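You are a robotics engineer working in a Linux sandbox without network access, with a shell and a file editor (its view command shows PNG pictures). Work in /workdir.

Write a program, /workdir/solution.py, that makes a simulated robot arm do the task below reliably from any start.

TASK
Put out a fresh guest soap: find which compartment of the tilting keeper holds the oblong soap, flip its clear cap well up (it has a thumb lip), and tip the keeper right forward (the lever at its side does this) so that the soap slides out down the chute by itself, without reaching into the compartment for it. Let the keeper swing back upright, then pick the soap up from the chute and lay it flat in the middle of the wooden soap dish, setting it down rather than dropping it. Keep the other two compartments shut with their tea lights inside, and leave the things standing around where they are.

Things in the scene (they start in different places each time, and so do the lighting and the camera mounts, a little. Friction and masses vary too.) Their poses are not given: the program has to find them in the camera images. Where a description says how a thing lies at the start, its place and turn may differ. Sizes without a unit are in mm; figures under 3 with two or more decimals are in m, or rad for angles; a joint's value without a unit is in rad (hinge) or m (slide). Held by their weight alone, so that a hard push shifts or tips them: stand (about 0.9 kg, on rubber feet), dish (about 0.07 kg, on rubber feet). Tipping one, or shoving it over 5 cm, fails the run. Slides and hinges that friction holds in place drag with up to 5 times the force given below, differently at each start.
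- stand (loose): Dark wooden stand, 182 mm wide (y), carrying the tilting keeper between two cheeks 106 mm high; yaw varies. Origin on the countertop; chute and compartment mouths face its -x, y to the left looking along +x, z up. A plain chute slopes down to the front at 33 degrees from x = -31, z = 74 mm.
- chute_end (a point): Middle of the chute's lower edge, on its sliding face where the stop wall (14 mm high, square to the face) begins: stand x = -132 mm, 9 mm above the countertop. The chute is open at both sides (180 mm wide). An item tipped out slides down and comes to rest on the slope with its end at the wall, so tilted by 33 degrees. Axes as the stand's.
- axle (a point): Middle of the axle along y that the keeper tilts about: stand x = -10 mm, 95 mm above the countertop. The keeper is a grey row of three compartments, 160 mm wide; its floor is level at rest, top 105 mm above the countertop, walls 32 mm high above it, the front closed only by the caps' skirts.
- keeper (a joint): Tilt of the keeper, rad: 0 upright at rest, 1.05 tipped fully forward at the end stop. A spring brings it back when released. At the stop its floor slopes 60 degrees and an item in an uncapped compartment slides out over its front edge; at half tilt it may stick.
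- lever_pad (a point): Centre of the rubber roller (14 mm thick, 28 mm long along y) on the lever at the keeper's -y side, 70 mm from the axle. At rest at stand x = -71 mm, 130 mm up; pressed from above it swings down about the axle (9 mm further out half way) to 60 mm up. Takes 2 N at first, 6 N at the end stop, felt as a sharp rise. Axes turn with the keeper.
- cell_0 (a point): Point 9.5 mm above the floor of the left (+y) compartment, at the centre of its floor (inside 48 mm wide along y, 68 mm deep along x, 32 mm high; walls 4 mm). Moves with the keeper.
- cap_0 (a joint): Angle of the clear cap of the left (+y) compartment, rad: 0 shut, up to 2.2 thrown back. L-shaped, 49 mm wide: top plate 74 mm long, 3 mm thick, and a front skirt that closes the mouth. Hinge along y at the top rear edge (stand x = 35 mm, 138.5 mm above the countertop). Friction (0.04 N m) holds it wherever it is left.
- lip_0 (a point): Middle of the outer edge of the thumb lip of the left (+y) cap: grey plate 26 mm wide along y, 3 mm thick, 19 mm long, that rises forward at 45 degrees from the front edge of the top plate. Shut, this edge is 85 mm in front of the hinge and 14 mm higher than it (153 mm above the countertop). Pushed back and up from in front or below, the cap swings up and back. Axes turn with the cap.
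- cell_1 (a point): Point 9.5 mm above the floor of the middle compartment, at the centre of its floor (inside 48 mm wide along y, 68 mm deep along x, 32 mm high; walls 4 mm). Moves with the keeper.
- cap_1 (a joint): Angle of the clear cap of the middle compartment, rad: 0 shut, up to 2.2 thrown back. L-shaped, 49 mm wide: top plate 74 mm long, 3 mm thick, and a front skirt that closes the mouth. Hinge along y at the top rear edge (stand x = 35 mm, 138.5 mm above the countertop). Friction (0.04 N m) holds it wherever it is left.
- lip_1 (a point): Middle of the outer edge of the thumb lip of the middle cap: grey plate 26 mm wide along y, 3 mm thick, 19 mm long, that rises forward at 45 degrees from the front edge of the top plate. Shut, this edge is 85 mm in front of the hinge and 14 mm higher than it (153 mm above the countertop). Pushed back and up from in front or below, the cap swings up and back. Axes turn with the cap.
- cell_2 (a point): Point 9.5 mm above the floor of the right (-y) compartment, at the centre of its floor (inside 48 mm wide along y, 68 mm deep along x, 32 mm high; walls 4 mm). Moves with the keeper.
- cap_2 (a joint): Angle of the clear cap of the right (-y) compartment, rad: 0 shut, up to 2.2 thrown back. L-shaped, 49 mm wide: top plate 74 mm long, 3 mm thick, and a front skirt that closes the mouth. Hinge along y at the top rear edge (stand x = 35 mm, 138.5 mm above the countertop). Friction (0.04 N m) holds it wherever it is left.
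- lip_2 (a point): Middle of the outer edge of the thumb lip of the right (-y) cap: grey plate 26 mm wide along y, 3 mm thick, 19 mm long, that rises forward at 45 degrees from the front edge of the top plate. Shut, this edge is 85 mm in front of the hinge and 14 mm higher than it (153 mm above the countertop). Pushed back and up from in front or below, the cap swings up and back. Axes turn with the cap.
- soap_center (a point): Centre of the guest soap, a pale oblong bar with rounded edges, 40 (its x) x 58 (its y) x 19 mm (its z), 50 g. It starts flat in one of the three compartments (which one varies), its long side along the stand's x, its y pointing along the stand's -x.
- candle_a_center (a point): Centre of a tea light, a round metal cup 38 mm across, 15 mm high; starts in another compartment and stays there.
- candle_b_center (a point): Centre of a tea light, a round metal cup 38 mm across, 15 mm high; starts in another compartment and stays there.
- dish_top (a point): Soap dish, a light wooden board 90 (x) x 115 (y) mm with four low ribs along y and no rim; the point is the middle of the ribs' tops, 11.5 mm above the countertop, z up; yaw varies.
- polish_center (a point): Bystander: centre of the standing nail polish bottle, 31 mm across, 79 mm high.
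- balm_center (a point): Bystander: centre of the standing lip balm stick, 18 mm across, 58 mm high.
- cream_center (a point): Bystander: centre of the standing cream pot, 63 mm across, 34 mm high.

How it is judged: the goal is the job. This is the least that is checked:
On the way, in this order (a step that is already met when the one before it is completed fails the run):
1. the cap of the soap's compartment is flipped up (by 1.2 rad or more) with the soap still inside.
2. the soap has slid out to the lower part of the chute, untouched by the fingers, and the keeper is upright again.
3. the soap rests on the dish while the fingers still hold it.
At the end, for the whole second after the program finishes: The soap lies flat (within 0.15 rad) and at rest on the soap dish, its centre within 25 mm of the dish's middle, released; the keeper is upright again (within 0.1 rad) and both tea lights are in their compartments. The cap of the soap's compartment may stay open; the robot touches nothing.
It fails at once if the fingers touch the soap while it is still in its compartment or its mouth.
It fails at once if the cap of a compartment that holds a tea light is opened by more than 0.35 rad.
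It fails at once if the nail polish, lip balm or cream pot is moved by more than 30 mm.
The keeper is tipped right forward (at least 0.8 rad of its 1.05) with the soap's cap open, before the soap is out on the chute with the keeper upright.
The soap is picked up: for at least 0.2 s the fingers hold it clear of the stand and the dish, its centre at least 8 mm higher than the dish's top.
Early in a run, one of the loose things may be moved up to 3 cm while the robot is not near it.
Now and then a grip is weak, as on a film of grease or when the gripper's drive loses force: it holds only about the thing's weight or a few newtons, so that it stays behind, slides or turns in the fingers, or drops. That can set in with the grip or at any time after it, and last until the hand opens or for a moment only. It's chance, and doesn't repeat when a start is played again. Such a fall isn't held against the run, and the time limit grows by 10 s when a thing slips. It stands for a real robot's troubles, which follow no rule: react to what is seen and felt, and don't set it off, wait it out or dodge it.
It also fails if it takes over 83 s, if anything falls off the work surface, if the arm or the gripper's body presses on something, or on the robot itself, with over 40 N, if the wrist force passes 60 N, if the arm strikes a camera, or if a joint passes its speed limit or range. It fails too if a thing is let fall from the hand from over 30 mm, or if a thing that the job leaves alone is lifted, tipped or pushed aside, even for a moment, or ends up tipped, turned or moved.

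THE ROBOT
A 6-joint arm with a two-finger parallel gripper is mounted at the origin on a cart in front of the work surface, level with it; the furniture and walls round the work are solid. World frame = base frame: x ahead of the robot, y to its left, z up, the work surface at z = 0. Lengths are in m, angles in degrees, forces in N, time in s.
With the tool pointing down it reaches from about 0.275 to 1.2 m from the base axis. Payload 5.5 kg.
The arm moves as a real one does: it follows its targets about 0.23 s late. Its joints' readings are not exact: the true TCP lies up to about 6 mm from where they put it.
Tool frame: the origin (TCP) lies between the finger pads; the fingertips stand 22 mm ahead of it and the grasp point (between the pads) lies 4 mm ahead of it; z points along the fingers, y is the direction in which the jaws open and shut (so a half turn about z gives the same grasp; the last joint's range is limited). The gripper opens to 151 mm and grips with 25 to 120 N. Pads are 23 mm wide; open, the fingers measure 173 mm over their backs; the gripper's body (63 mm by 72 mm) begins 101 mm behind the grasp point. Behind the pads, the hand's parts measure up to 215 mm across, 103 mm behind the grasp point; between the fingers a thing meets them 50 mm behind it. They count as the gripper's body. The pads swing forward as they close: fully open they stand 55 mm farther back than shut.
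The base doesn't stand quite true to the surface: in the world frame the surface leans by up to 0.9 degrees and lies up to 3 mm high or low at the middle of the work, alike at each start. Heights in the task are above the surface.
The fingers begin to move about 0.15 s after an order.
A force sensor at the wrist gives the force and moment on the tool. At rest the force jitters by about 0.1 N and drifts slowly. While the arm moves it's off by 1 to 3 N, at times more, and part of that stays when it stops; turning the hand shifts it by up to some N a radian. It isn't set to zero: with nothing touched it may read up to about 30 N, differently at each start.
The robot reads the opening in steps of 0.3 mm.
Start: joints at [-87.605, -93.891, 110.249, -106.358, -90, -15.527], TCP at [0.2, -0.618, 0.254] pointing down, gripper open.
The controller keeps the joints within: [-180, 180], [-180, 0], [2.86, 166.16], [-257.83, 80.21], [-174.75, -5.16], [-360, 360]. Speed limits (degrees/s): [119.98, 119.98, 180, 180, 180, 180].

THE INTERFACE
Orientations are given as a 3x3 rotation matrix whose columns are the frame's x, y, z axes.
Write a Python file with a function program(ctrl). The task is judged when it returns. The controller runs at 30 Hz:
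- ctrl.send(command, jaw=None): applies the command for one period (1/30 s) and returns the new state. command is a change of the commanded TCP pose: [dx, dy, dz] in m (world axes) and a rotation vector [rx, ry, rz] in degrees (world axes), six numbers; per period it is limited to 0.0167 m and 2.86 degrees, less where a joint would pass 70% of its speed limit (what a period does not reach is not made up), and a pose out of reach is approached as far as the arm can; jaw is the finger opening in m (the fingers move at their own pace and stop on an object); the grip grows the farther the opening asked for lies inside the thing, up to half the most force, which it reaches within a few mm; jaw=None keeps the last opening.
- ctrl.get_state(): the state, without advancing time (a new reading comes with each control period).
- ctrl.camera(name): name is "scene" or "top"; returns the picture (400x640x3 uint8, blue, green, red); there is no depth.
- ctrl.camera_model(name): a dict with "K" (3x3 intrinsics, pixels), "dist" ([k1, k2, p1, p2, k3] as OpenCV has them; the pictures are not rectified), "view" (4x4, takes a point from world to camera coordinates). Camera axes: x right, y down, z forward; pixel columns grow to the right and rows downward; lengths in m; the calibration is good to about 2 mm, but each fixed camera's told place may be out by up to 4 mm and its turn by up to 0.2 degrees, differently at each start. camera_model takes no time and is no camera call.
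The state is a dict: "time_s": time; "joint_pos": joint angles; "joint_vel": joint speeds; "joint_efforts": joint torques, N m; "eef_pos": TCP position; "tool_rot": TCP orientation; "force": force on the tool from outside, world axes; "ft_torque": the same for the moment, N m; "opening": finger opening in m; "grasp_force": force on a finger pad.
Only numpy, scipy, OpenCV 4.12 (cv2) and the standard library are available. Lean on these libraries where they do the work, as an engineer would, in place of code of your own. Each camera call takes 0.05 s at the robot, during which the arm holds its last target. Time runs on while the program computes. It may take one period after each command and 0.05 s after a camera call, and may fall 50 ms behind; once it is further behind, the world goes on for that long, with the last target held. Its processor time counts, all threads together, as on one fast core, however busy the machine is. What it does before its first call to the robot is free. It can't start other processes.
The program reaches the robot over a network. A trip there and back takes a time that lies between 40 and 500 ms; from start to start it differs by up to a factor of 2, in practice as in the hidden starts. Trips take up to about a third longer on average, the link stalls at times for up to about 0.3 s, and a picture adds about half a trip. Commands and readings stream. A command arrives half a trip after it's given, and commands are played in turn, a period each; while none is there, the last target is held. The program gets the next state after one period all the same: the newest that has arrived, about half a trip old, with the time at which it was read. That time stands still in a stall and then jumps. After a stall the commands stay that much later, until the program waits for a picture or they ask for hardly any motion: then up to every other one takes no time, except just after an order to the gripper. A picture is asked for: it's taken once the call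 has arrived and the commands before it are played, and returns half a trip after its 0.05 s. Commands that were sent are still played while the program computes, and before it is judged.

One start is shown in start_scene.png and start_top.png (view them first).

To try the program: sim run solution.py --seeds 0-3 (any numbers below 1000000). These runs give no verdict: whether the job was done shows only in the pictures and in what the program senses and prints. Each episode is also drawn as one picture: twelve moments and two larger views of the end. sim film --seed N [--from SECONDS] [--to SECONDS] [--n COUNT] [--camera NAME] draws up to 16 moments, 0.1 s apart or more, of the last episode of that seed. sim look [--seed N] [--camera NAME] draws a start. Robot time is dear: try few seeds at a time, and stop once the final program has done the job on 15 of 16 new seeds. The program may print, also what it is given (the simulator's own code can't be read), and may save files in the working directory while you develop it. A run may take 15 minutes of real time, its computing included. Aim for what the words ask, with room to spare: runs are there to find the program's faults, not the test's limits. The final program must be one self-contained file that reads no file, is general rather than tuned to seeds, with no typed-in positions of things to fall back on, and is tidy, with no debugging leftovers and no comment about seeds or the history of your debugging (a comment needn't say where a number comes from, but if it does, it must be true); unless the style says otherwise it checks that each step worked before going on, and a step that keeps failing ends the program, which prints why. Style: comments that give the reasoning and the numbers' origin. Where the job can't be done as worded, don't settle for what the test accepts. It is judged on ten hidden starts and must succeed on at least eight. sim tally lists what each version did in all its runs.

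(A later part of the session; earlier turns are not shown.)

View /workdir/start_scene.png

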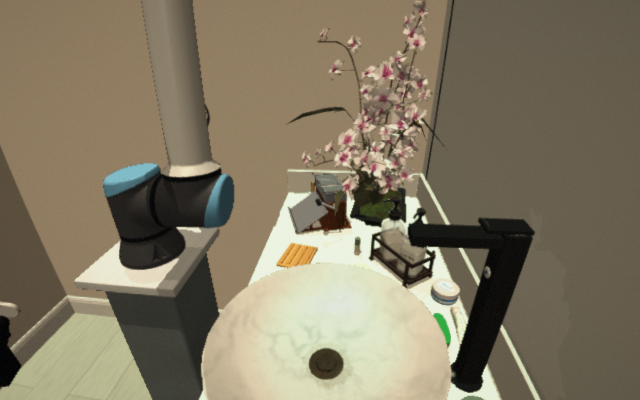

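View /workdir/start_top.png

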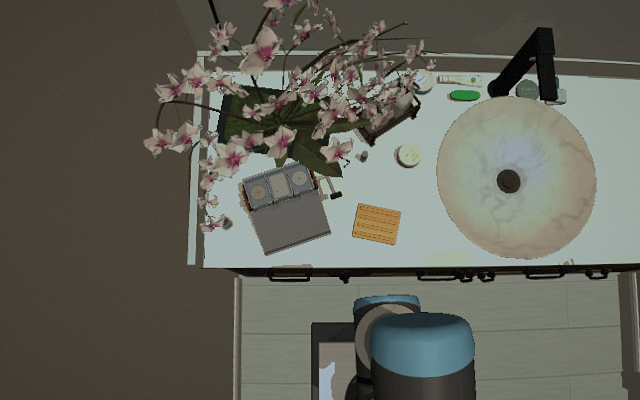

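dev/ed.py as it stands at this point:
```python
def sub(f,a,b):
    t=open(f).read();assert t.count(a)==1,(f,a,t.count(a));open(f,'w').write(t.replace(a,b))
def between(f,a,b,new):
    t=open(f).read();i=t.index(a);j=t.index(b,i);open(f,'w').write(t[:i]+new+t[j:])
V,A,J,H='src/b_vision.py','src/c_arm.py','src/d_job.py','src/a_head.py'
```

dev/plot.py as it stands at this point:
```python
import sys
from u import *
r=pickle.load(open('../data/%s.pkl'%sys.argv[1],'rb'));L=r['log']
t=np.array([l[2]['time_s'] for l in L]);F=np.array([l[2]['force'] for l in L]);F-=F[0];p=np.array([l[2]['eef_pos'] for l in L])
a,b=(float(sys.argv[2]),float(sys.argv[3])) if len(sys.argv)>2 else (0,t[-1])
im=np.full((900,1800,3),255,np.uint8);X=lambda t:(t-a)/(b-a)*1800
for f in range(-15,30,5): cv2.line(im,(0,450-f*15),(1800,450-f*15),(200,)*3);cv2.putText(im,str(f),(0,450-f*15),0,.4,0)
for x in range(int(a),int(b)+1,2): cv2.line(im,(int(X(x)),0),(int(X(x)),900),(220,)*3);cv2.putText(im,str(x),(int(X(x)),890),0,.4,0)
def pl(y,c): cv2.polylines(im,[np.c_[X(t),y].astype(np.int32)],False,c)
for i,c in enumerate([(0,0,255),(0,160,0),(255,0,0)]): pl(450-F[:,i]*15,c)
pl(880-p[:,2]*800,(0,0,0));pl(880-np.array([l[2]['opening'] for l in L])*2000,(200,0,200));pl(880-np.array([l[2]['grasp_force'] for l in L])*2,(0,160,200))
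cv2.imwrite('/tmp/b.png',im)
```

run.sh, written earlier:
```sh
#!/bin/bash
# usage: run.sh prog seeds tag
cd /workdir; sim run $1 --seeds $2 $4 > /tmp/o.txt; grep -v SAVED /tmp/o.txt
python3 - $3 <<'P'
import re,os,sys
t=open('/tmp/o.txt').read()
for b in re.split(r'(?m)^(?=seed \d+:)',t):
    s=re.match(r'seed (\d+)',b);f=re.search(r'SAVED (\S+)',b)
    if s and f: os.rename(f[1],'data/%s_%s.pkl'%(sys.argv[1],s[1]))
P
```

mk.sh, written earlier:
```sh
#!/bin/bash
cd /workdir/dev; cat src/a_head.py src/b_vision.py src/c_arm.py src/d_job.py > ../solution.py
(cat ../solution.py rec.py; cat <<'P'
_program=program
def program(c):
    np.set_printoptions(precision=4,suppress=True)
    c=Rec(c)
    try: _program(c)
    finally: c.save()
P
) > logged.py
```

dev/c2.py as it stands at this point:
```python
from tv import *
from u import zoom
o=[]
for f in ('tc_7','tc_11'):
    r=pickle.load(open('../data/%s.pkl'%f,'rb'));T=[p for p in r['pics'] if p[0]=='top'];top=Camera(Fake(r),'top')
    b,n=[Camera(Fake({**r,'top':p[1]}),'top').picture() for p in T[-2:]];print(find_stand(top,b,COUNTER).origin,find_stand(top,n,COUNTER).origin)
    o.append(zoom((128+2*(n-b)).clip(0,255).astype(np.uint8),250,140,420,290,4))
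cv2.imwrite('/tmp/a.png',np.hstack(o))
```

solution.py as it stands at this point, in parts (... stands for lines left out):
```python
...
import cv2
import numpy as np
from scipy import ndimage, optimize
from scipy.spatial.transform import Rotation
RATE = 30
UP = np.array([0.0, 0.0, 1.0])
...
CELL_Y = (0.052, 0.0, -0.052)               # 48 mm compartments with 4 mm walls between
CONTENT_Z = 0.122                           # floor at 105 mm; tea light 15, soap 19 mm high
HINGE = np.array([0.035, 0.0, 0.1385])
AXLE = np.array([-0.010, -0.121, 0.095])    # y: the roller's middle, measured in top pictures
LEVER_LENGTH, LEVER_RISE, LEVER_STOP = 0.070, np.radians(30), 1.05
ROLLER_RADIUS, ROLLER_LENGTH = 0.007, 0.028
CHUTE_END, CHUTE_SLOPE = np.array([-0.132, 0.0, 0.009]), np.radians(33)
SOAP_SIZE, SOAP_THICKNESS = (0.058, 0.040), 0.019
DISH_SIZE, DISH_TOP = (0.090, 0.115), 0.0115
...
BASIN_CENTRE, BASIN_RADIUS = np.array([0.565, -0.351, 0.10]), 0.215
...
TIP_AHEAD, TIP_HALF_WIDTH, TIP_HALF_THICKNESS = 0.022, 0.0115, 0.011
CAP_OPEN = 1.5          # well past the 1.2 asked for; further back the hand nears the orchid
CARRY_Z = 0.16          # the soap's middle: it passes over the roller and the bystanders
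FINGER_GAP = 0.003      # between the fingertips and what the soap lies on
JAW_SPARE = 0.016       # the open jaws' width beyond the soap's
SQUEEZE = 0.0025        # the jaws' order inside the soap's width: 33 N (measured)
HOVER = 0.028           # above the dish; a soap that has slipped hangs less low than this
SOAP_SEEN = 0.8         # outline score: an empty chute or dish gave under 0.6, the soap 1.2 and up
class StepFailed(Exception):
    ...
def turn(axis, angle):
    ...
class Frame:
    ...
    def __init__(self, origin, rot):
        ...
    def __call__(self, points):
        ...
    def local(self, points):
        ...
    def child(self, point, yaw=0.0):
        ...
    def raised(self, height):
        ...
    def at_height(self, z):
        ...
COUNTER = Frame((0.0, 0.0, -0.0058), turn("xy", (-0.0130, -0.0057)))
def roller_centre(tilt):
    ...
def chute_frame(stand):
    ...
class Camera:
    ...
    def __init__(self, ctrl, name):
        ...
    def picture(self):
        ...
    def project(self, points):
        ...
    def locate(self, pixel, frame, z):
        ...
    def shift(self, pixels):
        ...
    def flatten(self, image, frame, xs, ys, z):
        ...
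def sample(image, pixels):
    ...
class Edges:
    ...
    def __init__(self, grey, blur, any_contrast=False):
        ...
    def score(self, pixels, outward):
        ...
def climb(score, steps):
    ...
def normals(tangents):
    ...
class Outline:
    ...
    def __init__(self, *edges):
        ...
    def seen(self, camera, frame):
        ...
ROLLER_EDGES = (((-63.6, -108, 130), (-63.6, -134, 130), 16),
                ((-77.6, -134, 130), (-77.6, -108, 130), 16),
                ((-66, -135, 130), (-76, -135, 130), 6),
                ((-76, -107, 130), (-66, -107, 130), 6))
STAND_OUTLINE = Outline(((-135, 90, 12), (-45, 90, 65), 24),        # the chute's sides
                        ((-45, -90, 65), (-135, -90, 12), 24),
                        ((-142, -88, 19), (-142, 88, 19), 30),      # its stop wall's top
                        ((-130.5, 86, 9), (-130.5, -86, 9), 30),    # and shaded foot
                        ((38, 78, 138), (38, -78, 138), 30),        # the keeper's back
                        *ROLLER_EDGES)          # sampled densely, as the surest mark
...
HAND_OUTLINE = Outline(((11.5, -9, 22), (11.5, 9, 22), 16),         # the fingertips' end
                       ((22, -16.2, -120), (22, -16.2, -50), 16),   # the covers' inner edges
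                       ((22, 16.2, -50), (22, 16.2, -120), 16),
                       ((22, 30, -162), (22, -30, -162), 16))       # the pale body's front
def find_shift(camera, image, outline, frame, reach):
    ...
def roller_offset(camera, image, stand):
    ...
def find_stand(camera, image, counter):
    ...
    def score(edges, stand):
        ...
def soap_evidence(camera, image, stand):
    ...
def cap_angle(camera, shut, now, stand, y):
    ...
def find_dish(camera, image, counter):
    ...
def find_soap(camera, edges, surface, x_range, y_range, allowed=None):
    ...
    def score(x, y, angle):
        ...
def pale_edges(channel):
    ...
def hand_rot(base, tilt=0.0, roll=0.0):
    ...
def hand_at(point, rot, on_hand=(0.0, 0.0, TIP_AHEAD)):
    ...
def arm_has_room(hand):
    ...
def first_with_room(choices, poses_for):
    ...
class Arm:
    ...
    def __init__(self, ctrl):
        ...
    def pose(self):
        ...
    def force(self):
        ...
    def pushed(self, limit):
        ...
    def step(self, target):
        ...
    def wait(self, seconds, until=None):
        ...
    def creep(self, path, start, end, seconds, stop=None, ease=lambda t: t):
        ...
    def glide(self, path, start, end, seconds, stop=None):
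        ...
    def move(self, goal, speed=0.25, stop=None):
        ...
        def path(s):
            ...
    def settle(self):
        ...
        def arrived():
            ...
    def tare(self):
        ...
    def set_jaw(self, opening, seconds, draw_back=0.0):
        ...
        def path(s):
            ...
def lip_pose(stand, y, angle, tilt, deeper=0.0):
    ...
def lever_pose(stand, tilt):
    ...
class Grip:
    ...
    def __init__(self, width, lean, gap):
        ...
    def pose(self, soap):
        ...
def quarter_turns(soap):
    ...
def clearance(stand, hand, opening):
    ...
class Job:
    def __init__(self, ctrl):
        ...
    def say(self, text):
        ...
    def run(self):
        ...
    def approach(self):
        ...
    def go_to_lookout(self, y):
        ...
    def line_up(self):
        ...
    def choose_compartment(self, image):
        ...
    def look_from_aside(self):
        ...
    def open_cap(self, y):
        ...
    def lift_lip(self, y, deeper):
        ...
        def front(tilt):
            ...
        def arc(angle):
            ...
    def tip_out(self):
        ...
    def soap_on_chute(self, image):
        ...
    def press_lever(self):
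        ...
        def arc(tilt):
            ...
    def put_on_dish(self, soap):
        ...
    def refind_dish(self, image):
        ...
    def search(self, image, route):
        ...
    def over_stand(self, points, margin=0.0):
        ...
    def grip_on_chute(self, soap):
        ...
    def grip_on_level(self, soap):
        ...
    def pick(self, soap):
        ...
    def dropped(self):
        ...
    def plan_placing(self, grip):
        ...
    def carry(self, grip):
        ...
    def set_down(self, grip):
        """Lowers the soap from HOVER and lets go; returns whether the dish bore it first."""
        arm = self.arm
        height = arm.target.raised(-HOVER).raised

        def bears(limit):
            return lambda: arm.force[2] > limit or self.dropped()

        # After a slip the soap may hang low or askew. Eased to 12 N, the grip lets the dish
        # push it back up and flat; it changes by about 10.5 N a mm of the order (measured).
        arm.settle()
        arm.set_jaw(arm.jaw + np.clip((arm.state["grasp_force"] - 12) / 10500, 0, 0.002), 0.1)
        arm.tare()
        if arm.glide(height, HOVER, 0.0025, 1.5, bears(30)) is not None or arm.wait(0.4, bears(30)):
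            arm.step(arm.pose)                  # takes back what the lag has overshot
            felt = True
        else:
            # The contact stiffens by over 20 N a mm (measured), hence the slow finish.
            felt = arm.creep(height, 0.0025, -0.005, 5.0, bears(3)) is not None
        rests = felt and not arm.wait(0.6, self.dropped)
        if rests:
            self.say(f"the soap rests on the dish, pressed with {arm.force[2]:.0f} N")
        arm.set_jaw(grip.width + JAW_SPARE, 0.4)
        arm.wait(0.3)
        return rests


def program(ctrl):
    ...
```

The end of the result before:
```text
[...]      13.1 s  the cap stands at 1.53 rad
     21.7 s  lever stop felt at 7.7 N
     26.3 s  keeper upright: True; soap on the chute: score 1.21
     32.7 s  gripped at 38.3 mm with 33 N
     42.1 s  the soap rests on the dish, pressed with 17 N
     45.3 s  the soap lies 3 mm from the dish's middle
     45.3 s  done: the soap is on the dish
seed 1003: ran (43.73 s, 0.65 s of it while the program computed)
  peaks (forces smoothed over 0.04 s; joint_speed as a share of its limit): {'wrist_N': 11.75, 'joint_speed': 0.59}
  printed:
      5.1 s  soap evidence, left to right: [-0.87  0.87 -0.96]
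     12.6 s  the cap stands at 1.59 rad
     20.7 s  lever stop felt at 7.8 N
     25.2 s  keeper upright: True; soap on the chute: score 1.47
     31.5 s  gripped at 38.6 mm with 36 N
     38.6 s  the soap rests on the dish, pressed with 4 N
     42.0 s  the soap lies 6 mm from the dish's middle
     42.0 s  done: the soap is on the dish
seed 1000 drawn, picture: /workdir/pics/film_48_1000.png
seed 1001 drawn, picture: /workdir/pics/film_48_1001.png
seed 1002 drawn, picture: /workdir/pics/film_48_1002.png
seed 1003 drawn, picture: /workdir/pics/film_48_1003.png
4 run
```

```bash
cd /workdir; sim film --seed 1003 --from 31 --to 41 --n 16; cat > dev/ends.py <<'E'
import sys,glob,cv2,numpy as np
T=[]
for s in sys.argv[1:]:
    f=max(glob.glob('/workdir/pics/film_*_%s.png'%s),key=lambda f:int(f.split('_')[-2]));a=cv2.imread(f)[675:]
    a=cv2.resize(a[150:320,170:470],None,fx=1.5,fy=1.5,interpolation=cv2.INTER_CUBIC);cv2.putText(a,s,(5,20),0,.7,(0,0,255),2);T.append(a)
while len(T)%4:T.append(T[0]*0)
cv2.imwrite('/tmp/a.png',np.vstack([np.hstack(T[i:i+4]) for i in range(0,len(T),4)]))
E
python3 dev/ends.py 1000 1001 1002 1003; ls -t pics | head -1
```

View /tmp/a.png

```text
picture: /workdir/pics/part_1_1003.png
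part_1_1003.png
```

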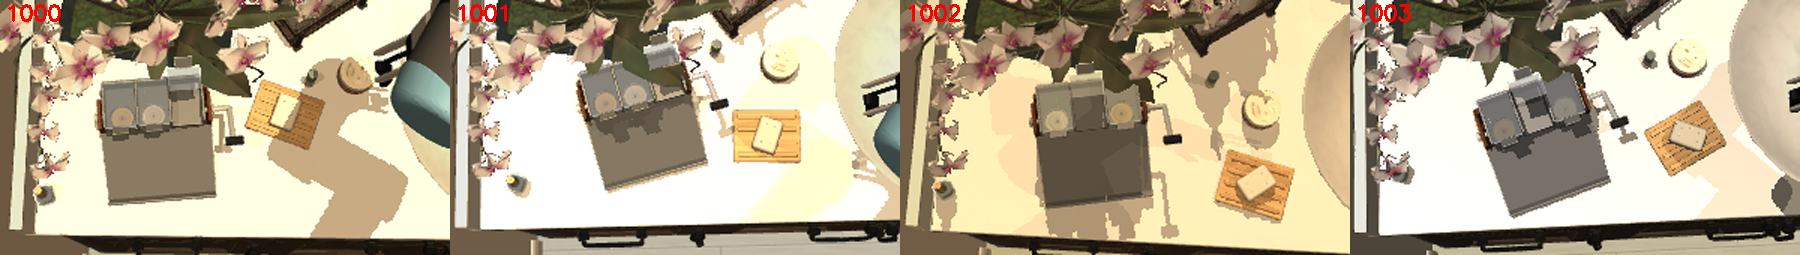

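View /workdir/pics/part_1_1003.png

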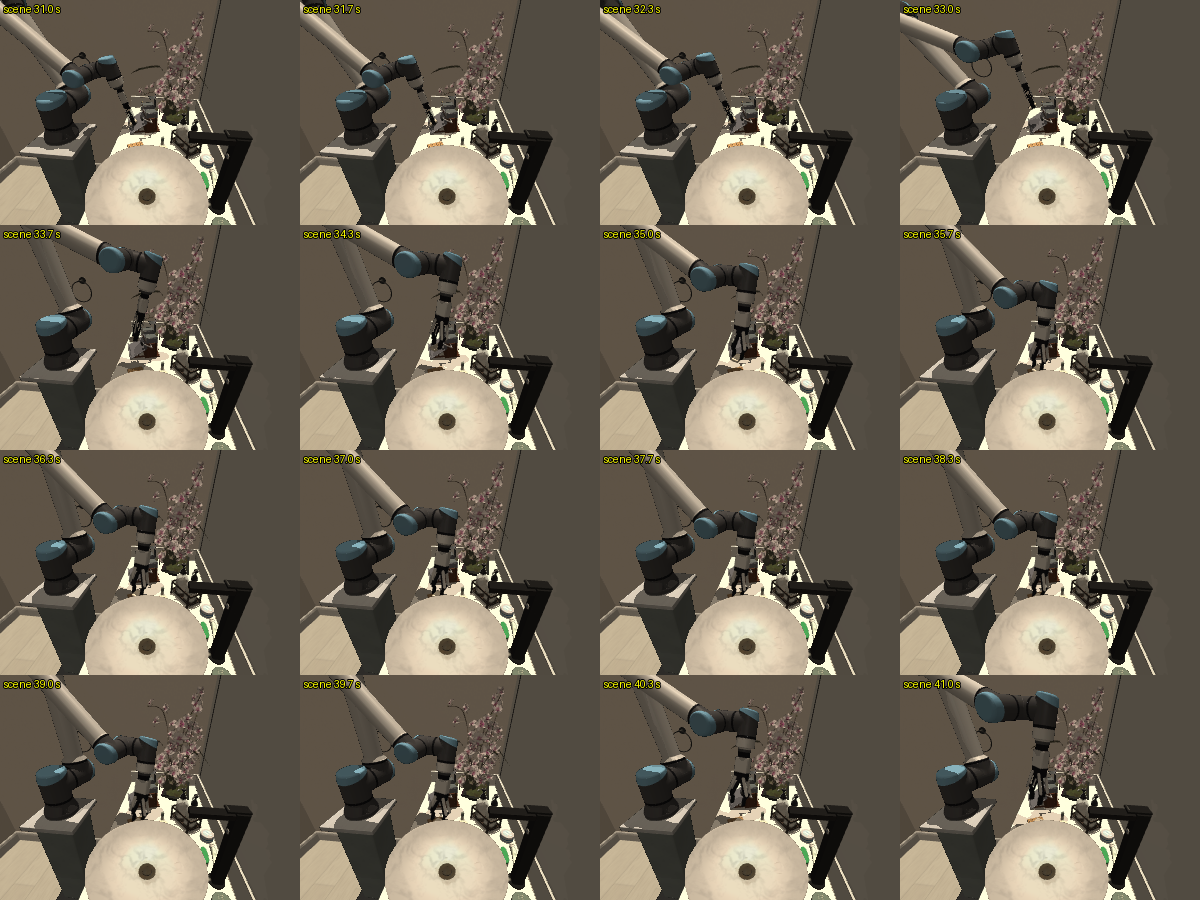

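```bash
cd /workdir/dev; python3 - <<'E'
from ed import *
sub(J,'''            # The contact stiffens by over 20 N a mm (measured), hence the slow finish.
''','''            # The contact stiffens by over 20 N a mm (measured), hence the slow finish. A soap
            # on one end turns in the fingers under a few N; lying flat it bears 10 N or more.
''')
sub(J,"bears(3))","bears(7))")
E
./mk.sh; ./run.sh dev/logged.py 1003 f; python3 plot.py f_1003 29 44
```

View /tmp/b.png

```text
seed 1003: ran (45.83 s, 0.71 s of it while the program computed)
  peaks (forces smoothed over 0.04 s; joint_speed as a share of its limit): {'wrist_N': 22.27, 'joint_speed': 0.59}
  printed:
      5.1 s  soap evidence, left to right: [-0.87  0.88 -0.96]
     12.6 s  the cap stands at 1.59 rad
     20.8 s  lever stop felt at 8.0 N
     25.2 s  keeper upright: True; soap on the chute: score 1.48
     31.4 s  gripped at 38.6 mm with 36 N
     40.6 s  the soap rests on the dish, pressed with 20 N
     44.1 s  the soap lies 5 mm from the dish's middle
     44.1 s  done: the soap is on the dish
seed 1003 drawn, picture: /workdir/pics/film_49_1003.png
1 run
```

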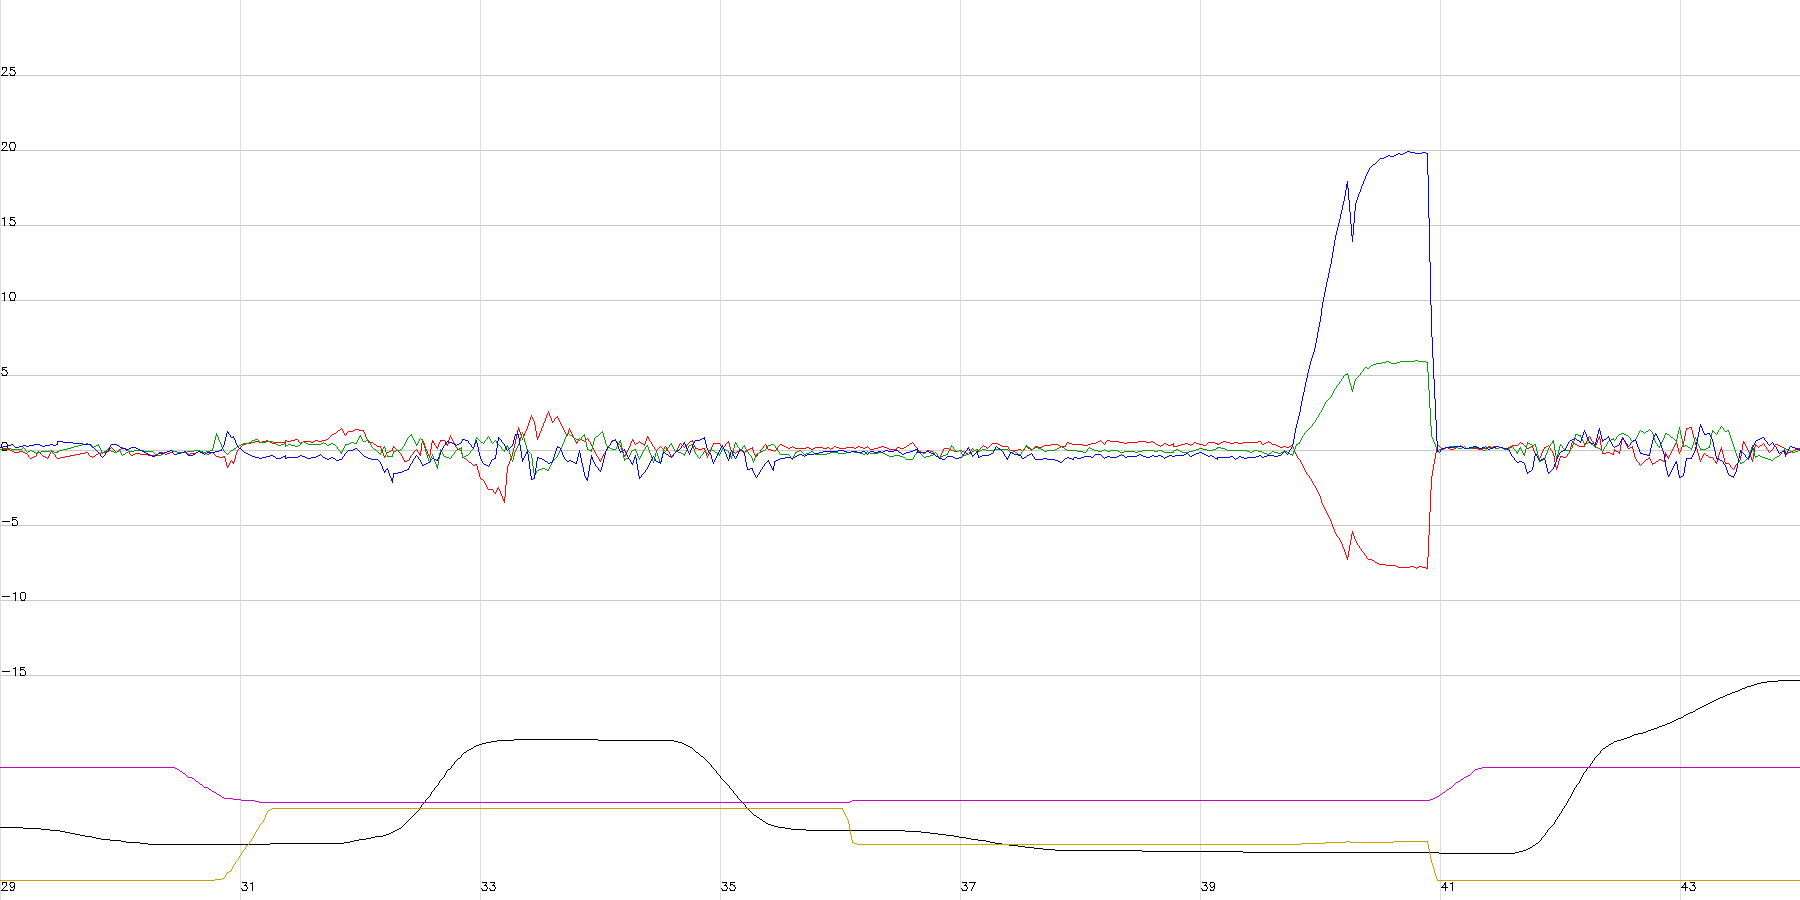

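```bash
cd /workdir/dev; python3 - <<'E'
from ed import *
sub(J,"# on one end turns in the fingers under a few N; lying flat it bears 10 N or more.","# on one end gives by turning in the fingers; lying flat it bears 10 N or more.")
E
./mk.sh; cd ..; md5sum solution.py; sim run solution.py --seeds 2000-2003; sim run solution.py --seeds 2004-2007; python3 dev/ends.py $(seq 2000 2007)
```

View /tmp/a.png

```text
d9f43a4461a4806ffd24231fb0019d8c  solution.py
seed 2000: ran (46.6 s, 0.65 s of it while the program computed)
  peaks (forces smoothed over 0.04 s; joint_speed as a share of its limit): {'wrist_N': 14.42, 'joint_speed': 0.6}
  printed:
      5.5 s  soap evidence, left to right: [-0.98  0.98 -0.92]
     13.0 s  the cap stands at 1.59 rad
     21.3 s  lever stop felt at 7.6 N
     26.2 s  keeper upright: True; soap on the chute: score 1.49
     32.6 s  gripped at 38.3 mm with 33 N
     42.1 s  the soap rests on the dish, pressed with 14 N
     45.0 s  the soap lies 2 mm from the dish's middle
     45.0 s  done: the soap is on the dish
seed 2001: ran (47.06 s, 0.69 s of it while the program computed)
  peaks (forces smoothed over 0.04 s; joint_speed as a share of its limit): {'wrist_N': 16.11, 'joint_speed': 0.59}
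  printed:
      5.7 s  soap evidence, left to right: [-0.98 -0.91  0.8 ]
     14.0 s  the cap stands at 1.57 rad
     22.2 s  lever stop felt at 7.7 N
     27.0 s  keeper upright: True; soap on the chute: score 1.44
     33.3 s  gripped at 38.3 mm with 33 N
     42.5 s  the soap rests on the dish, pressed with 15 N
     45.4 s  the soap lies 3 mm from the dish's middle
     45.4 s  done: the soap is on the dish
seed 2002: ran (46.37 s, 0.5 s of it while the program computed)
  peaks (forces smoothed over 0.04 s; joint_speed as a share of its limit): {'wrist_N': 17.39, 'joint_speed': 0.62}
  printed:
      5.4 s  soap evidence, left to right: [ 0.86 -0.9  -0.95]
     13.0 s  the cap stands at 1.53 rad
     21.0 s  lever stop felt at 7.7 N
     25.8 s  keeper upright: True; soap on the chute: score 1.65
     32.4 s  gripped at 38.3 mm with 33 N
     41.9 s  the soap rests on the dish, pressed with 16 N
     44.8 s  the soap lies 3 mm from the dish's middle
     44.8 s  done: the soap is on the dish
seed 2003: ran (47.06 s, 0.72 s of it while the program computed)
  peaks (forces smoothed over 0.04 s; joint_speed as a share of its limit): {'wrist_N': 23.56, 'joint_speed': 0.64}
  printed:
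      5.8 s  soap evidence, left to right: [-0.97 -0.93  1.  ]
     13.7 s  the cap stands at 1.56 rad
     21.8 s  lever stop felt at 7.8 N
     26.5 s  keeper upright: True; soap on the chute: score 1.50
     32.8 s  gripped at 38.6 mm with 35 N
     42.4 s  the soap rests on the dish, pressed with 21 N
     45.4 s  the soap lies 3 mm from the dish's middle
     45.4 s  done: the soap is on the dish
seed 2000 drawn, picture: /workdir/pics/film_53_2000.png
seed 2001 drawn, picture: /workdir/pics/film_53_2001.png
seed 2002 drawn, picture: /workdir/pics/film_53_2002.png
seed 2003 drawn, picture: /workdir/pics/film_53_2003.png
4 run
seed 2004: ran (44.98 s, 0.56 s of it while the program computed)
  peaks (forces smoothed over 0.04 s; joint_speed as a share of its limit): {'wrist_N': 12.39, 'joint_speed': 0.65}
  printed:
      5.5 s  soap evidence, left to right: [ 0.25 -0.97 -0.92]
     13.1 s  the cap stands at 1.53 rad
     21.1 s  lever stop felt at 7.8 N
     25.5 s  keeper upright: True; soap on the chute: score 1.41
     32.1 s  gripped at 38.3 mm with 32 N
     40.3 s  the soap rests on the dish, pressed with 10 N
     43.4 s  the soap lies 5 mm from the dish's middle
     43.4 s  done: the soap is on the dish
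seed 2005: ran (46.62 s, 0.66 s of it while the program computed)
  peaks (forces smoothed over 0.04 s; joint_speed as a share of its limit): {'wrist_N': 20.56, 'joint_speed': 0.57}
  printed:
      5.6 s  soap evidence, left to right: [-0.94  0.77 -0.97]
     13.4 s  the cap stands at 1.51 rad
     21.8 s  lever stop felt at 7.2 N
     26.6 s  keeper upright: True; soap on the chute: score 1.59
     33.1 s  gripped at 38.6 mm with 34 N
     42.2 s  the soap rests on the dish, pressed with 19 N
     45.0 s  the soap lies 1 mm from the dish's middle
     45.0 s  done: the soap is on the dish
seed 2006: ran (45.36 s, 0.72 s of it while the program computed)
  peaks (forces smoothed over 0.04 s; joint_speed as a share of its limit): {'wrist_N': 14.51, 'joint_speed': 0.6}
  printed:
      5.5 s  soap evidence, left to right: [ 0.88 -0.89 -0.97]
     13.1 s  the cap stands at 1.54 rad
     21.4 s  lever stop felt at 7.7 N
     26.1 s  keeper upright: True; soap on the chute: score 1.40
     32.5 s  gripped at 38.3 mm with 33 N
     40.9 s  the soap rests on the dish, pressed with 14 N
     43.7 s  the soap lies 1 mm from the dish's middle
     43.7 s  done: the soap is on the dish
seed 2007: ran (64.02 s, 0.79 s of it while the program computed)
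  peaks (forces smoothed over 0.04 s; joint_speed as a share of its limit): {'wrist_N': 18.15, 'joint_speed': 0.64}
  printed:
      5.1 s  soap evidence, left to right: [-0.9   0.85 -0.95]
     12.7 s  the cap stands at 1.48 rad
     21.1 s  lever stop felt at 7.9 N
     25.5 s  keeper upright: True; soap on the chute: score 1.29
     31.9 s  gripped at 39.2 mm with 18 N
     43.9 s  the soap was not set down; looking for it
     46.0 s  the soap lies 4 mm from the dish's middle
     51.4 s  gripped at 38.6 mm with 34 N
     59.2 s  the soap rests on the dish, pressed with 16 N
     62.4 s  the soap lies 3 mm from the dish's middle
     62.4 s  done: the soap is on the dish
seed 2004 drawn, picture: /workdir/pics/film_57_2004.png
seed 2005 drawn, picture: /workdir/pics/film_57_2005.png
seed 2006 drawn, picture: /workdir/pics/film_57_2006.png
seed 2007 drawn, picture: /workdir/pics/film_57_2007.png
4 run
```

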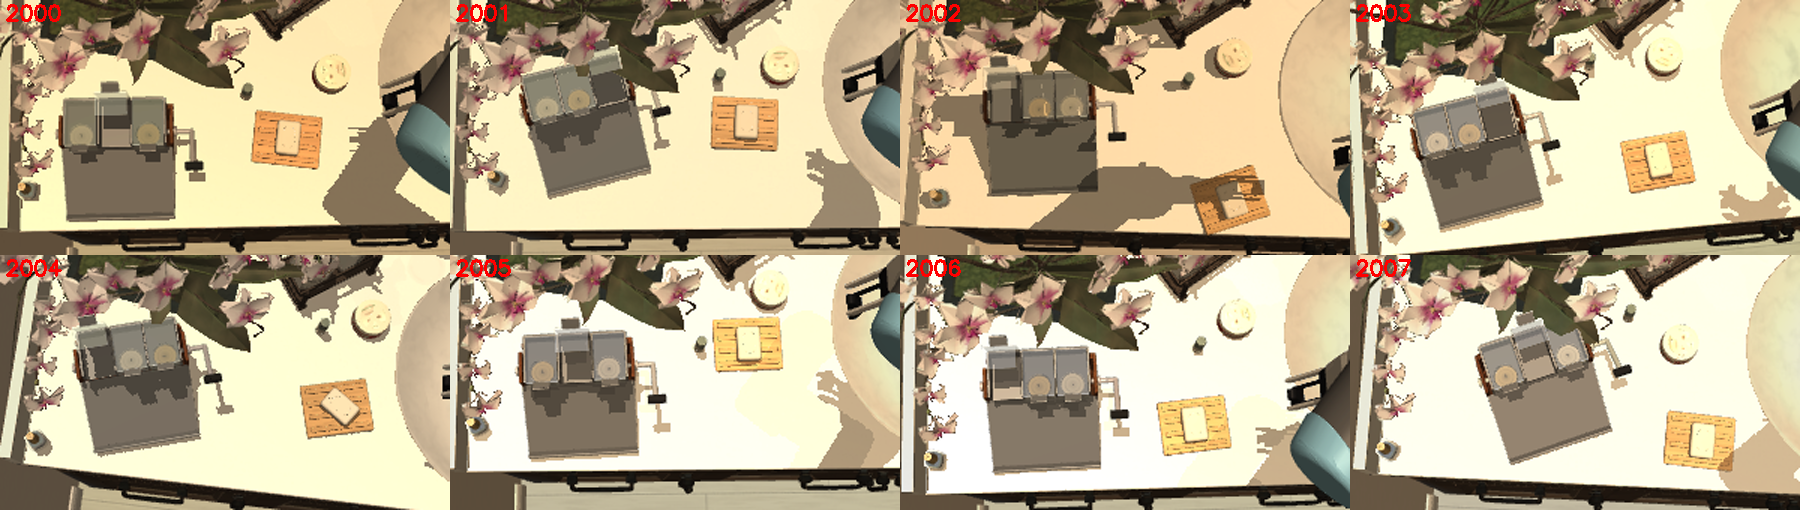

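```bash
cd /workdir; p=$(sim film --seed 2002 --from 0 --to 46 --n 12 --camera top | sed 's/picture: //'); cp $p /tmp/b.png; sim run solution.py --seeds 2008-2011; sim run solution.py --seeds 2012-2015; python3 dev/ends.py $(seq 2008 2015)
```

View /tmp/b.png

View /tmp/a.png

```text
seed 2008: ran (47.84 s, 0.73 s of it while the program computed)
  peaks (forces smoothed over 0.04 s; joint_speed as a share of its limit): {'wrist_N': 18.87, 'joint_speed': 0.67}
  printed:
      5.7 s  soap evidence, left to right: [-0.93  1.01 -0.98]
     13.4 s  the cap stands at 1.53 rad
     21.5 s  lever stop felt at 7.4 N
     26.4 s  keeper upright: True; soap on the chute: score 1.29
     33.4 s  gripped at 38.3 mm with 33 N
     43.1 s  the soap rests on the dish, pressed with 18 N
     46.2 s  the soap lies 1 mm from the dish's middle
     46.2 s  done: the soap is on the dish
seed 2009: ran (43.33 s, 0.72 s of it while the program computed)
  peaks (forces smoothed over 0.04 s; joint_speed as a share of its limit): {'wrist_N': 18.41, 'joint_speed': 0.6}
  printed:
      5.4 s  soap evidence, left to right: [-0.96 -0.88  0.78]
     13.2 s  the cap stands at 1.50 rad
     20.8 s  lever stop felt at 9.0 N
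     25.4 s  keeper upright: True; soap on the chute: score 1.38
     31.4 s  gripped at 38.6 mm with 34 N
     38.9 s  the soap rests on the dish, pressed with 18 N
     41.7 s  the soap lies 2 mm from the dish's middle
     41.7 s  done: the soap is on the dish
seed 2010: ran (47.15 s, 0.75 s of it while the program computed)
  peaks (forces smoothed over 0.04 s; joint_speed as a share of its limit): {'wrist_N': 21.91, 'joint_speed': 0.57}
  printed:
      5.3 s  soap evidence, left to right: [-0.96 -0.92  0.83]
     13.3 s  the cap stands at 1.53 rad
     21.9 s  lever stop felt at 8.0 N
     26.3 s  keeper upright: True; soap on the chute: score 1.29
     32.4 s  gripped at 38.6 mm with 42 N
     42.0 s  the soap rests on the dish, pressed with 19 N
     45.5 s  the soap lies 3 mm from the dish's middle
     45.5 s  done: the soap is on the dish
seed 2011: ran (44.16 s, 0.71 s of it while the program computed)
  peaks (forces smoothed over 0.04 s; joint_speed as a share of its limit): {'wrist_N': 25.27, 'joint_speed': 0.54}
  printed:
      5.7 s  soap evidence, left to right: [-0.96  0.83 -0.92]
     13.4 s  the cap stands at 1.56 rad
     21.7 s  lever stop felt at 7.2 N
     26.4 s  keeper upright: True; soap on the chute: score 1.37
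     32.7 s  gripped at 39.2 mm with 18 N
     39.6 s  the soap rests on the dish, pressed with 23 N
     42.5 s  the soap lies 3 mm from the dish's middle
     42.5 s  done: the soap is on the dish
seed 2008 drawn, picture: /workdir/pics/film_61_2008.png
seed 2009 drawn, picture: /workdir/pics/film_61_2009.png
seed 2010 drawn, picture: /workdir/pics/film_61_2010.png
seed 2011 drawn, picture: /workdir/pics/film_61_2011.png
4 run
seed 2012: ran (47.09 s, 0.82 s of it while the program computed)
  peaks (forces smoothed over 0.04 s; joint_speed as a share of its limit): {'wrist_N': 20.9, 'joint_speed': 0.54}
  printed:
      5.3 s  soap evidence, left to right: [-0.94 -0.98  1.08]
     13.2 s  the cap stands at 1.57 rad
     21.3 s  lever stop felt at 8.2 N
     26.0 s  keeper upright: True; soap on the chute: score 1.28
     31.9 s  gripped at 38.3 mm with 33 N
     42.0 s  the soap rests on the dish, pressed with 17 N
     45.5 s  the soap lies 5 mm from the dish's middle
     45.5 s  done: the soap is on the dish
seed 2013: ran (45.08 s, 0.71 s of it while the program computed)
  peaks (forces smoothed over 0.04 s; joint_speed as a share of its limit): {'wrist_N': 18.97, 'joint_speed': 0.57}
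  printed:
      5.0 s  soap evidence, left to right: [-0.91  0.94 -0.94]
     12.6 s  the cap stands at 1.54 rad
     20.8 s  lever stop felt at 7.2 N
     25.2 s  keeper upright: True; soap on the chute: score 1.41
     31.3 s  gripped at 38.3 mm with 33 N
     40.3 s  the soap rests on the dish, pressed with 18 N
     43.4 s  the soap lies 4 mm from the dish's middle
     43.4 s  done: the soap is on the dish
seed 2014: ran (45.48 s, 0.62 s of it while the program computed)
  peaks (forces smoothed over 0.04 s; joint_speed as a share of its limit): {'wrist_N': 12.54, 'joint_speed': 0.59}
  printed:
      5.4 s  soap evidence, left to right: [ 0.89 -0.89 -0.97]
     13.0 s  the cap stands at 1.53 rad
     21.1 s  lever stop felt at 7.5 N
     25.8 s  keeper upright: True; soap on the chute: score 1.23
     32.4 s  gripped at 38.3 mm with 33 N
     41.1 s  the soap rests on the dish, pressed with 12 N
     43.8 s  the soap lies 3 mm from the dish's middle
     43.8 s  done: the soap is on the dish
seed 2015: ran (46.16 s, 0.68 s of it while the program computed)
  peaks (forces smoothed over 0.04 s; joint_speed as a share of its limit): {'wrist_N': 16.27, 'joint_speed': 0.63}
  printed:
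      5.6 s  soap evidence, left to right: [-0.93 -0.96  0.93]
     13.6 s  the cap stands at 1.48 rad
     21.8 s  lever stop felt at 7.6 N
     26.4 s  keeper upright: True; soap on the chute: score 1.59
     32.6 s  gripped at 38.3 mm with 33 N
     41.6 s  the soap rests on the dish, pressed with 16 N
     44.5 s  the soap lies 2 mm from the dish's middle
     44.5 s  done: the soap is on the dish
seed 2012 drawn, picture: /workdir/pics/film_65_2012.png
seed 2013 drawn, picture: /workdir/pics/film_65_2013.png
seed 2014 drawn, picture: /workdir/pics/film_65_2014.png
seed 2015 drawn, picture: /workdir/pics/film_65_2015.png
4 run
```

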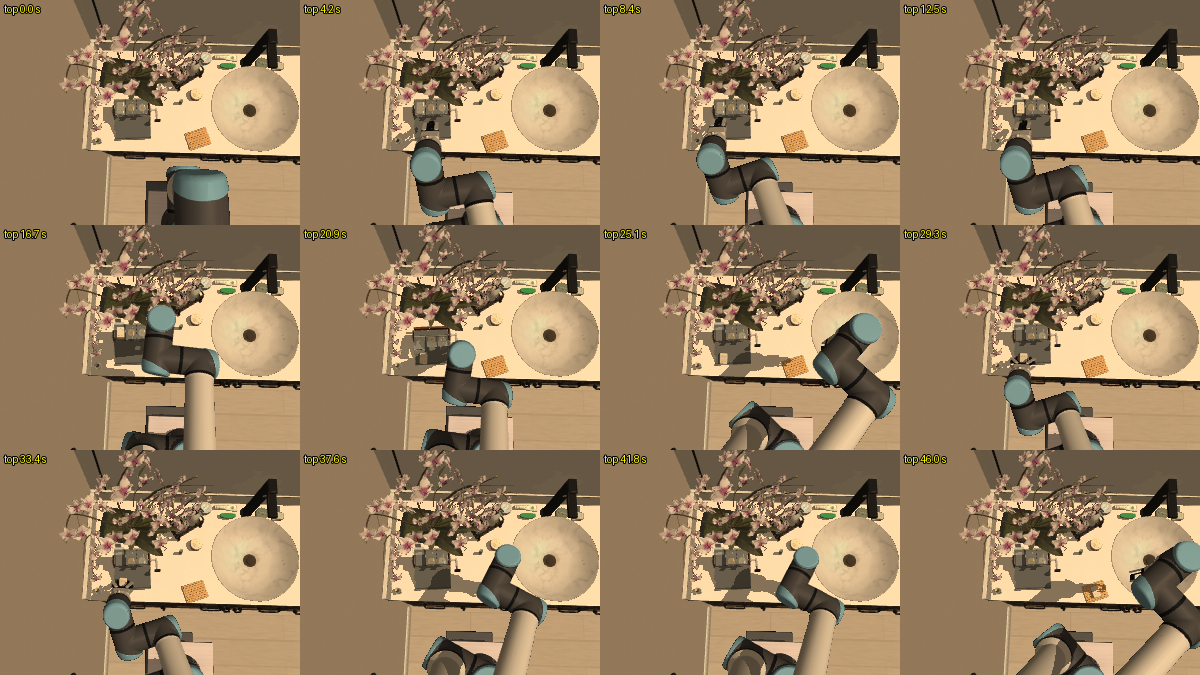

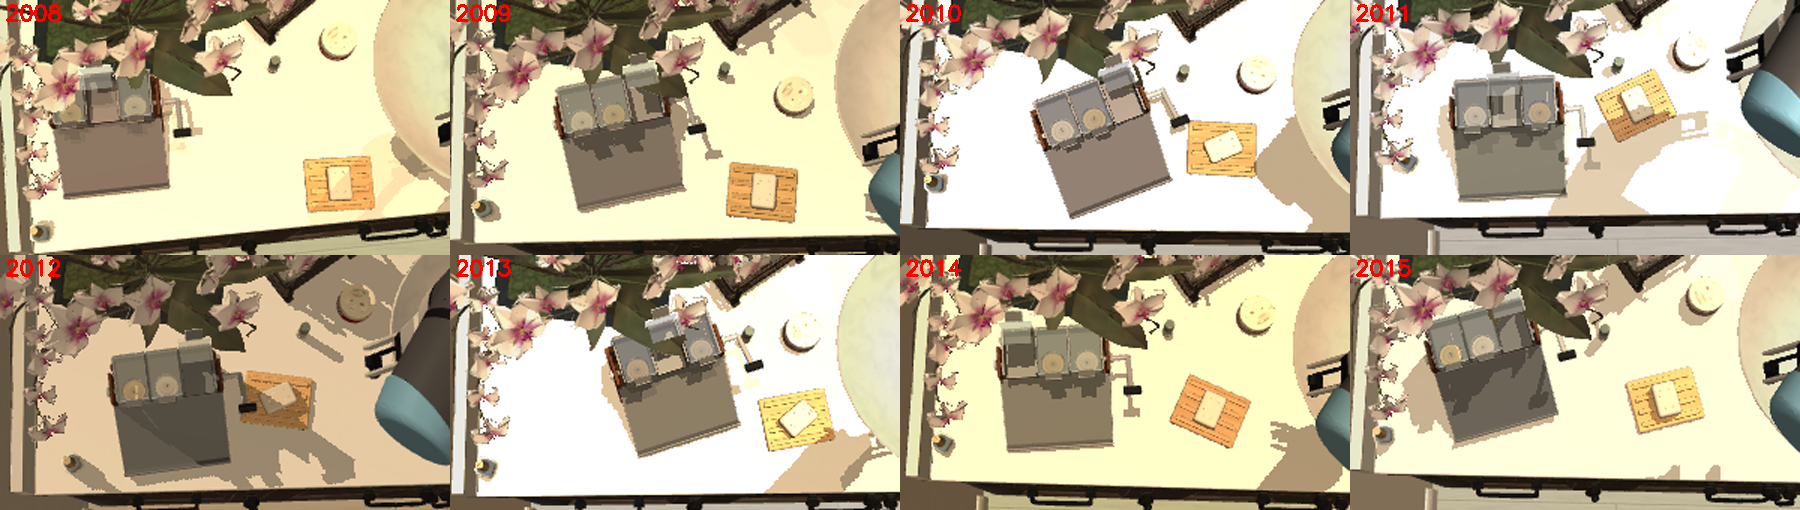

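```bash
cd /workdir; md5sum solution.py; wc -l solution.py; grep -n -i -E 'DBG|seed|open\(|pickle|TODO' solution.py; sed -n 1,100p solution.py; sim tally
```

```text
d9f43a4461a4806ffd24231fb0019d8c  solution.py
917 solution.py
"""Put out a fresh guest soap.

Steps: find the stand, the dish and the soap's compartment in the top picture; line the
top camera up with the hand; lift the cap by its lip with the shut fingers; press the lever
to its stop and let it back; pick the soap off the chute; set it down on the dish. Each step
is checked by sight or touch and tried again if it has not worked.

Lengths are in m and angles in rad. The stand's and the hand's dimensions are those of the
task sheet unless a comment says that they were measured.
"""
import cv2
import numpy as np
from scipy import ndimage, optimize
from scipy.spatial.transform import Rotation

RATE = 30
UP = np.array([0.0, 0.0, 1.0])

# The stand, in its own frame.
CELL_Y = (0.052, 0.0, -0.052)               # 48 mm compartments with 4 mm walls between
CONTENT_Z = 0.122                           # floor at 105 mm; tea light 15, soap 19 mm high
HINGE = np.array([0.035, 0.0, 0.1385])
AXLE = np.array([-0.010, -0.121, 0.095])    # y: the roller's middle, measured in top pictures
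LEVER_LENGTH, LEVER_RISE, LEVER_STOP = 0.070, np.radians(30), 1.05
ROLLER_RADIUS, ROLLER_LENGTH = 0.007, 0.028
CHUTE_END, CHUTE_SLOPE = np.array([-0.132, 0.0, 0.009]), np.radians(33)

SOAP_SIZE, SOAP_THICKNESS = (0.058, 0.040), 0.019
DISH_SIZE, DISH_TOP = (0.090, 0.115), 0.0115

# The built-in basin's rim, measured in both cameras. It is only used to keep clear of.
BASIN_CENTRE, BASIN_RADIUS = np.array([0.565, -0.351, 0.10]), 0.215

# The shut fingertips are a block 23 mm wide and 173 - 151 = 22 mm thick.
TIP_AHEAD, TIP_HALF_WIDTH, TIP_HALF_THICKNESS = 0.022, 0.0115, 0.011

CAP_OPEN = 1.5          # well past the 1.2 asked for; further back the hand nears the orchid
CARRY_Z = 0.16          # the soap's middle: it passes over the roller and the bystanders
FINGER_GAP = 0.003      # between the fingertips and what the soap lies on
JAW_SPARE = 0.016       # the open jaws' width beyond the soap's
SQUEEZE = 0.0025        # the jaws' order inside the soap's width: 33 N (measured)
HOVER = 0.028           # above the dish; a soap that has slipped hangs less low than this
SOAP_SEEN = 0.8         # outline score: an empty chute or dish gave under 0.6, the soap 1.2 and up


class StepFailed(Exception):
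    """A step cannot be done; the message says why."""


def turn(axis, angle):
    return Rotation.from_euler(axis, angle).as_matrix()


class Frame:
    """A rigid frame; calling it takes points from the frame to the world."""

    def __init__(self, origin, rot):
        self.origin, self.rot = np.asarray(origin, float), rot

    def __call__(self, points):
        return np.asarray(points) @ self.rot.T + self.origin

    def local(self, points):
        return (np.asarray(points) - self.origin) @ self.rot

    def child(self, point, yaw=0.0):
        """The frame at a point of this one, turned about this one's z."""
        return Frame(self(point), self.rot @ turn("z", yaw))

    def raised(self, height):
        return Frame(self.origin + height * UP, self.rot)

    def at_height(self, z):
        return self.raised(z - self.origin[2])


# The countertop as the arm reads it, a plane fitted to 13 touches. The sheet says that it
# leans alike at each start; its height is checked again by touch at the lever.
COUNTER = Frame((0.0, 0.0, -0.0058), turn("xy", (-0.0130, -0.0057)))


def roller_centre(tilt):
    """Where the lever's roller is, in the stand's frame, with the keeper at this tilt."""
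    rise = LEVER_RISE - tilt
    return AXLE + LEVER_LENGTH * np.array([-np.cos(rise), 0.0, np.sin(rise)])


def chute_frame(stand):
    """Origin at the chute's lower edge, x up the slope, z square to the sliding face."""
    return Frame(stand(CHUTE_END), stand.rot @ turn("y", -CHUTE_SLOPE))


# ---------------------------------------------------------------------------- vision

class Camera:
    """A fixed camera. Pictures are undistorted, so one 3x4 matrix describes it."""

    def __init__(self, ctrl, name):
        self.ctrl, self.name = ctrl, name
        model = ctrl.camera_model(name)
versions 1-4: 26 runs
version 5, dev/logged.py: 1 runs, on seeds 16; peak wrist force 40 N, highest fall 13 mm, largest shift of a thing to be left alone 0 mm
version 6, dev/survey.py: 3 runs, on seeds 4-6; peak wrist force 33 N, highest fall 0 mm, largest shift of a thing to be left alone 0 mm
version 7, dev/logged.py: 3 runs, on seeds 17,22-23; peak wrist force 61 N, highest fall 13 mm, largest shift of a thing to be left alone 0 mm
version 8, dev/logged.py: 1 runs, on seeds 17; peak wrist force 14 N, highest fall 10 mm, largest shift of a thing to be left alone 0 mm
version 9, dev/t_high.py: 1 runs, on seeds 8; peak wrist force 14 N, highest fall 12 mm, largest shift of a thing to be left alone 0 mm
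version 10, dev/t_counter.py: 2 runs, on seeds 7,11; peak wrist force 13 N, highest fall 15 mm, largest shift of a thing to be left alone 0 mm
version 11, dev/t_counter.py: 1 runs, on seeds 12; peak wrist force 12 N, highest fall 18 mm, largest shift of a thing to be left alone 0 mm
version 12, dev/logged.py: 4 runs, on seeds 30-33; peak wrist force 16 N, highest fall 15 mm, largest shift of a thing to be left alone 0 mm
version 13, dev/logged.py: 2 runs, on seeds 0,20; peak wrist force 16 N, highest fall 15 mm, largest shift of a thing to be left alone 0 mm
version 14, solution.py: 4 runs, on seeds 1000-1003; peak wrist force 19 N, highest fall 14 mm, largest shift of a thing to be left alone 0 mm
version 15, dev/logged.py: 1 runs, on seeds 1003; peak wrist force 22 N, highest fall 16 mm, largest shift of a thing to be left alone 0 mm
version 16, solution.py as it stands: 16 runs, on seeds 2000-2015; peak wrist force 25 N, highest fall 17 mm, largest shift of a thing to be left alone 0 mm
```

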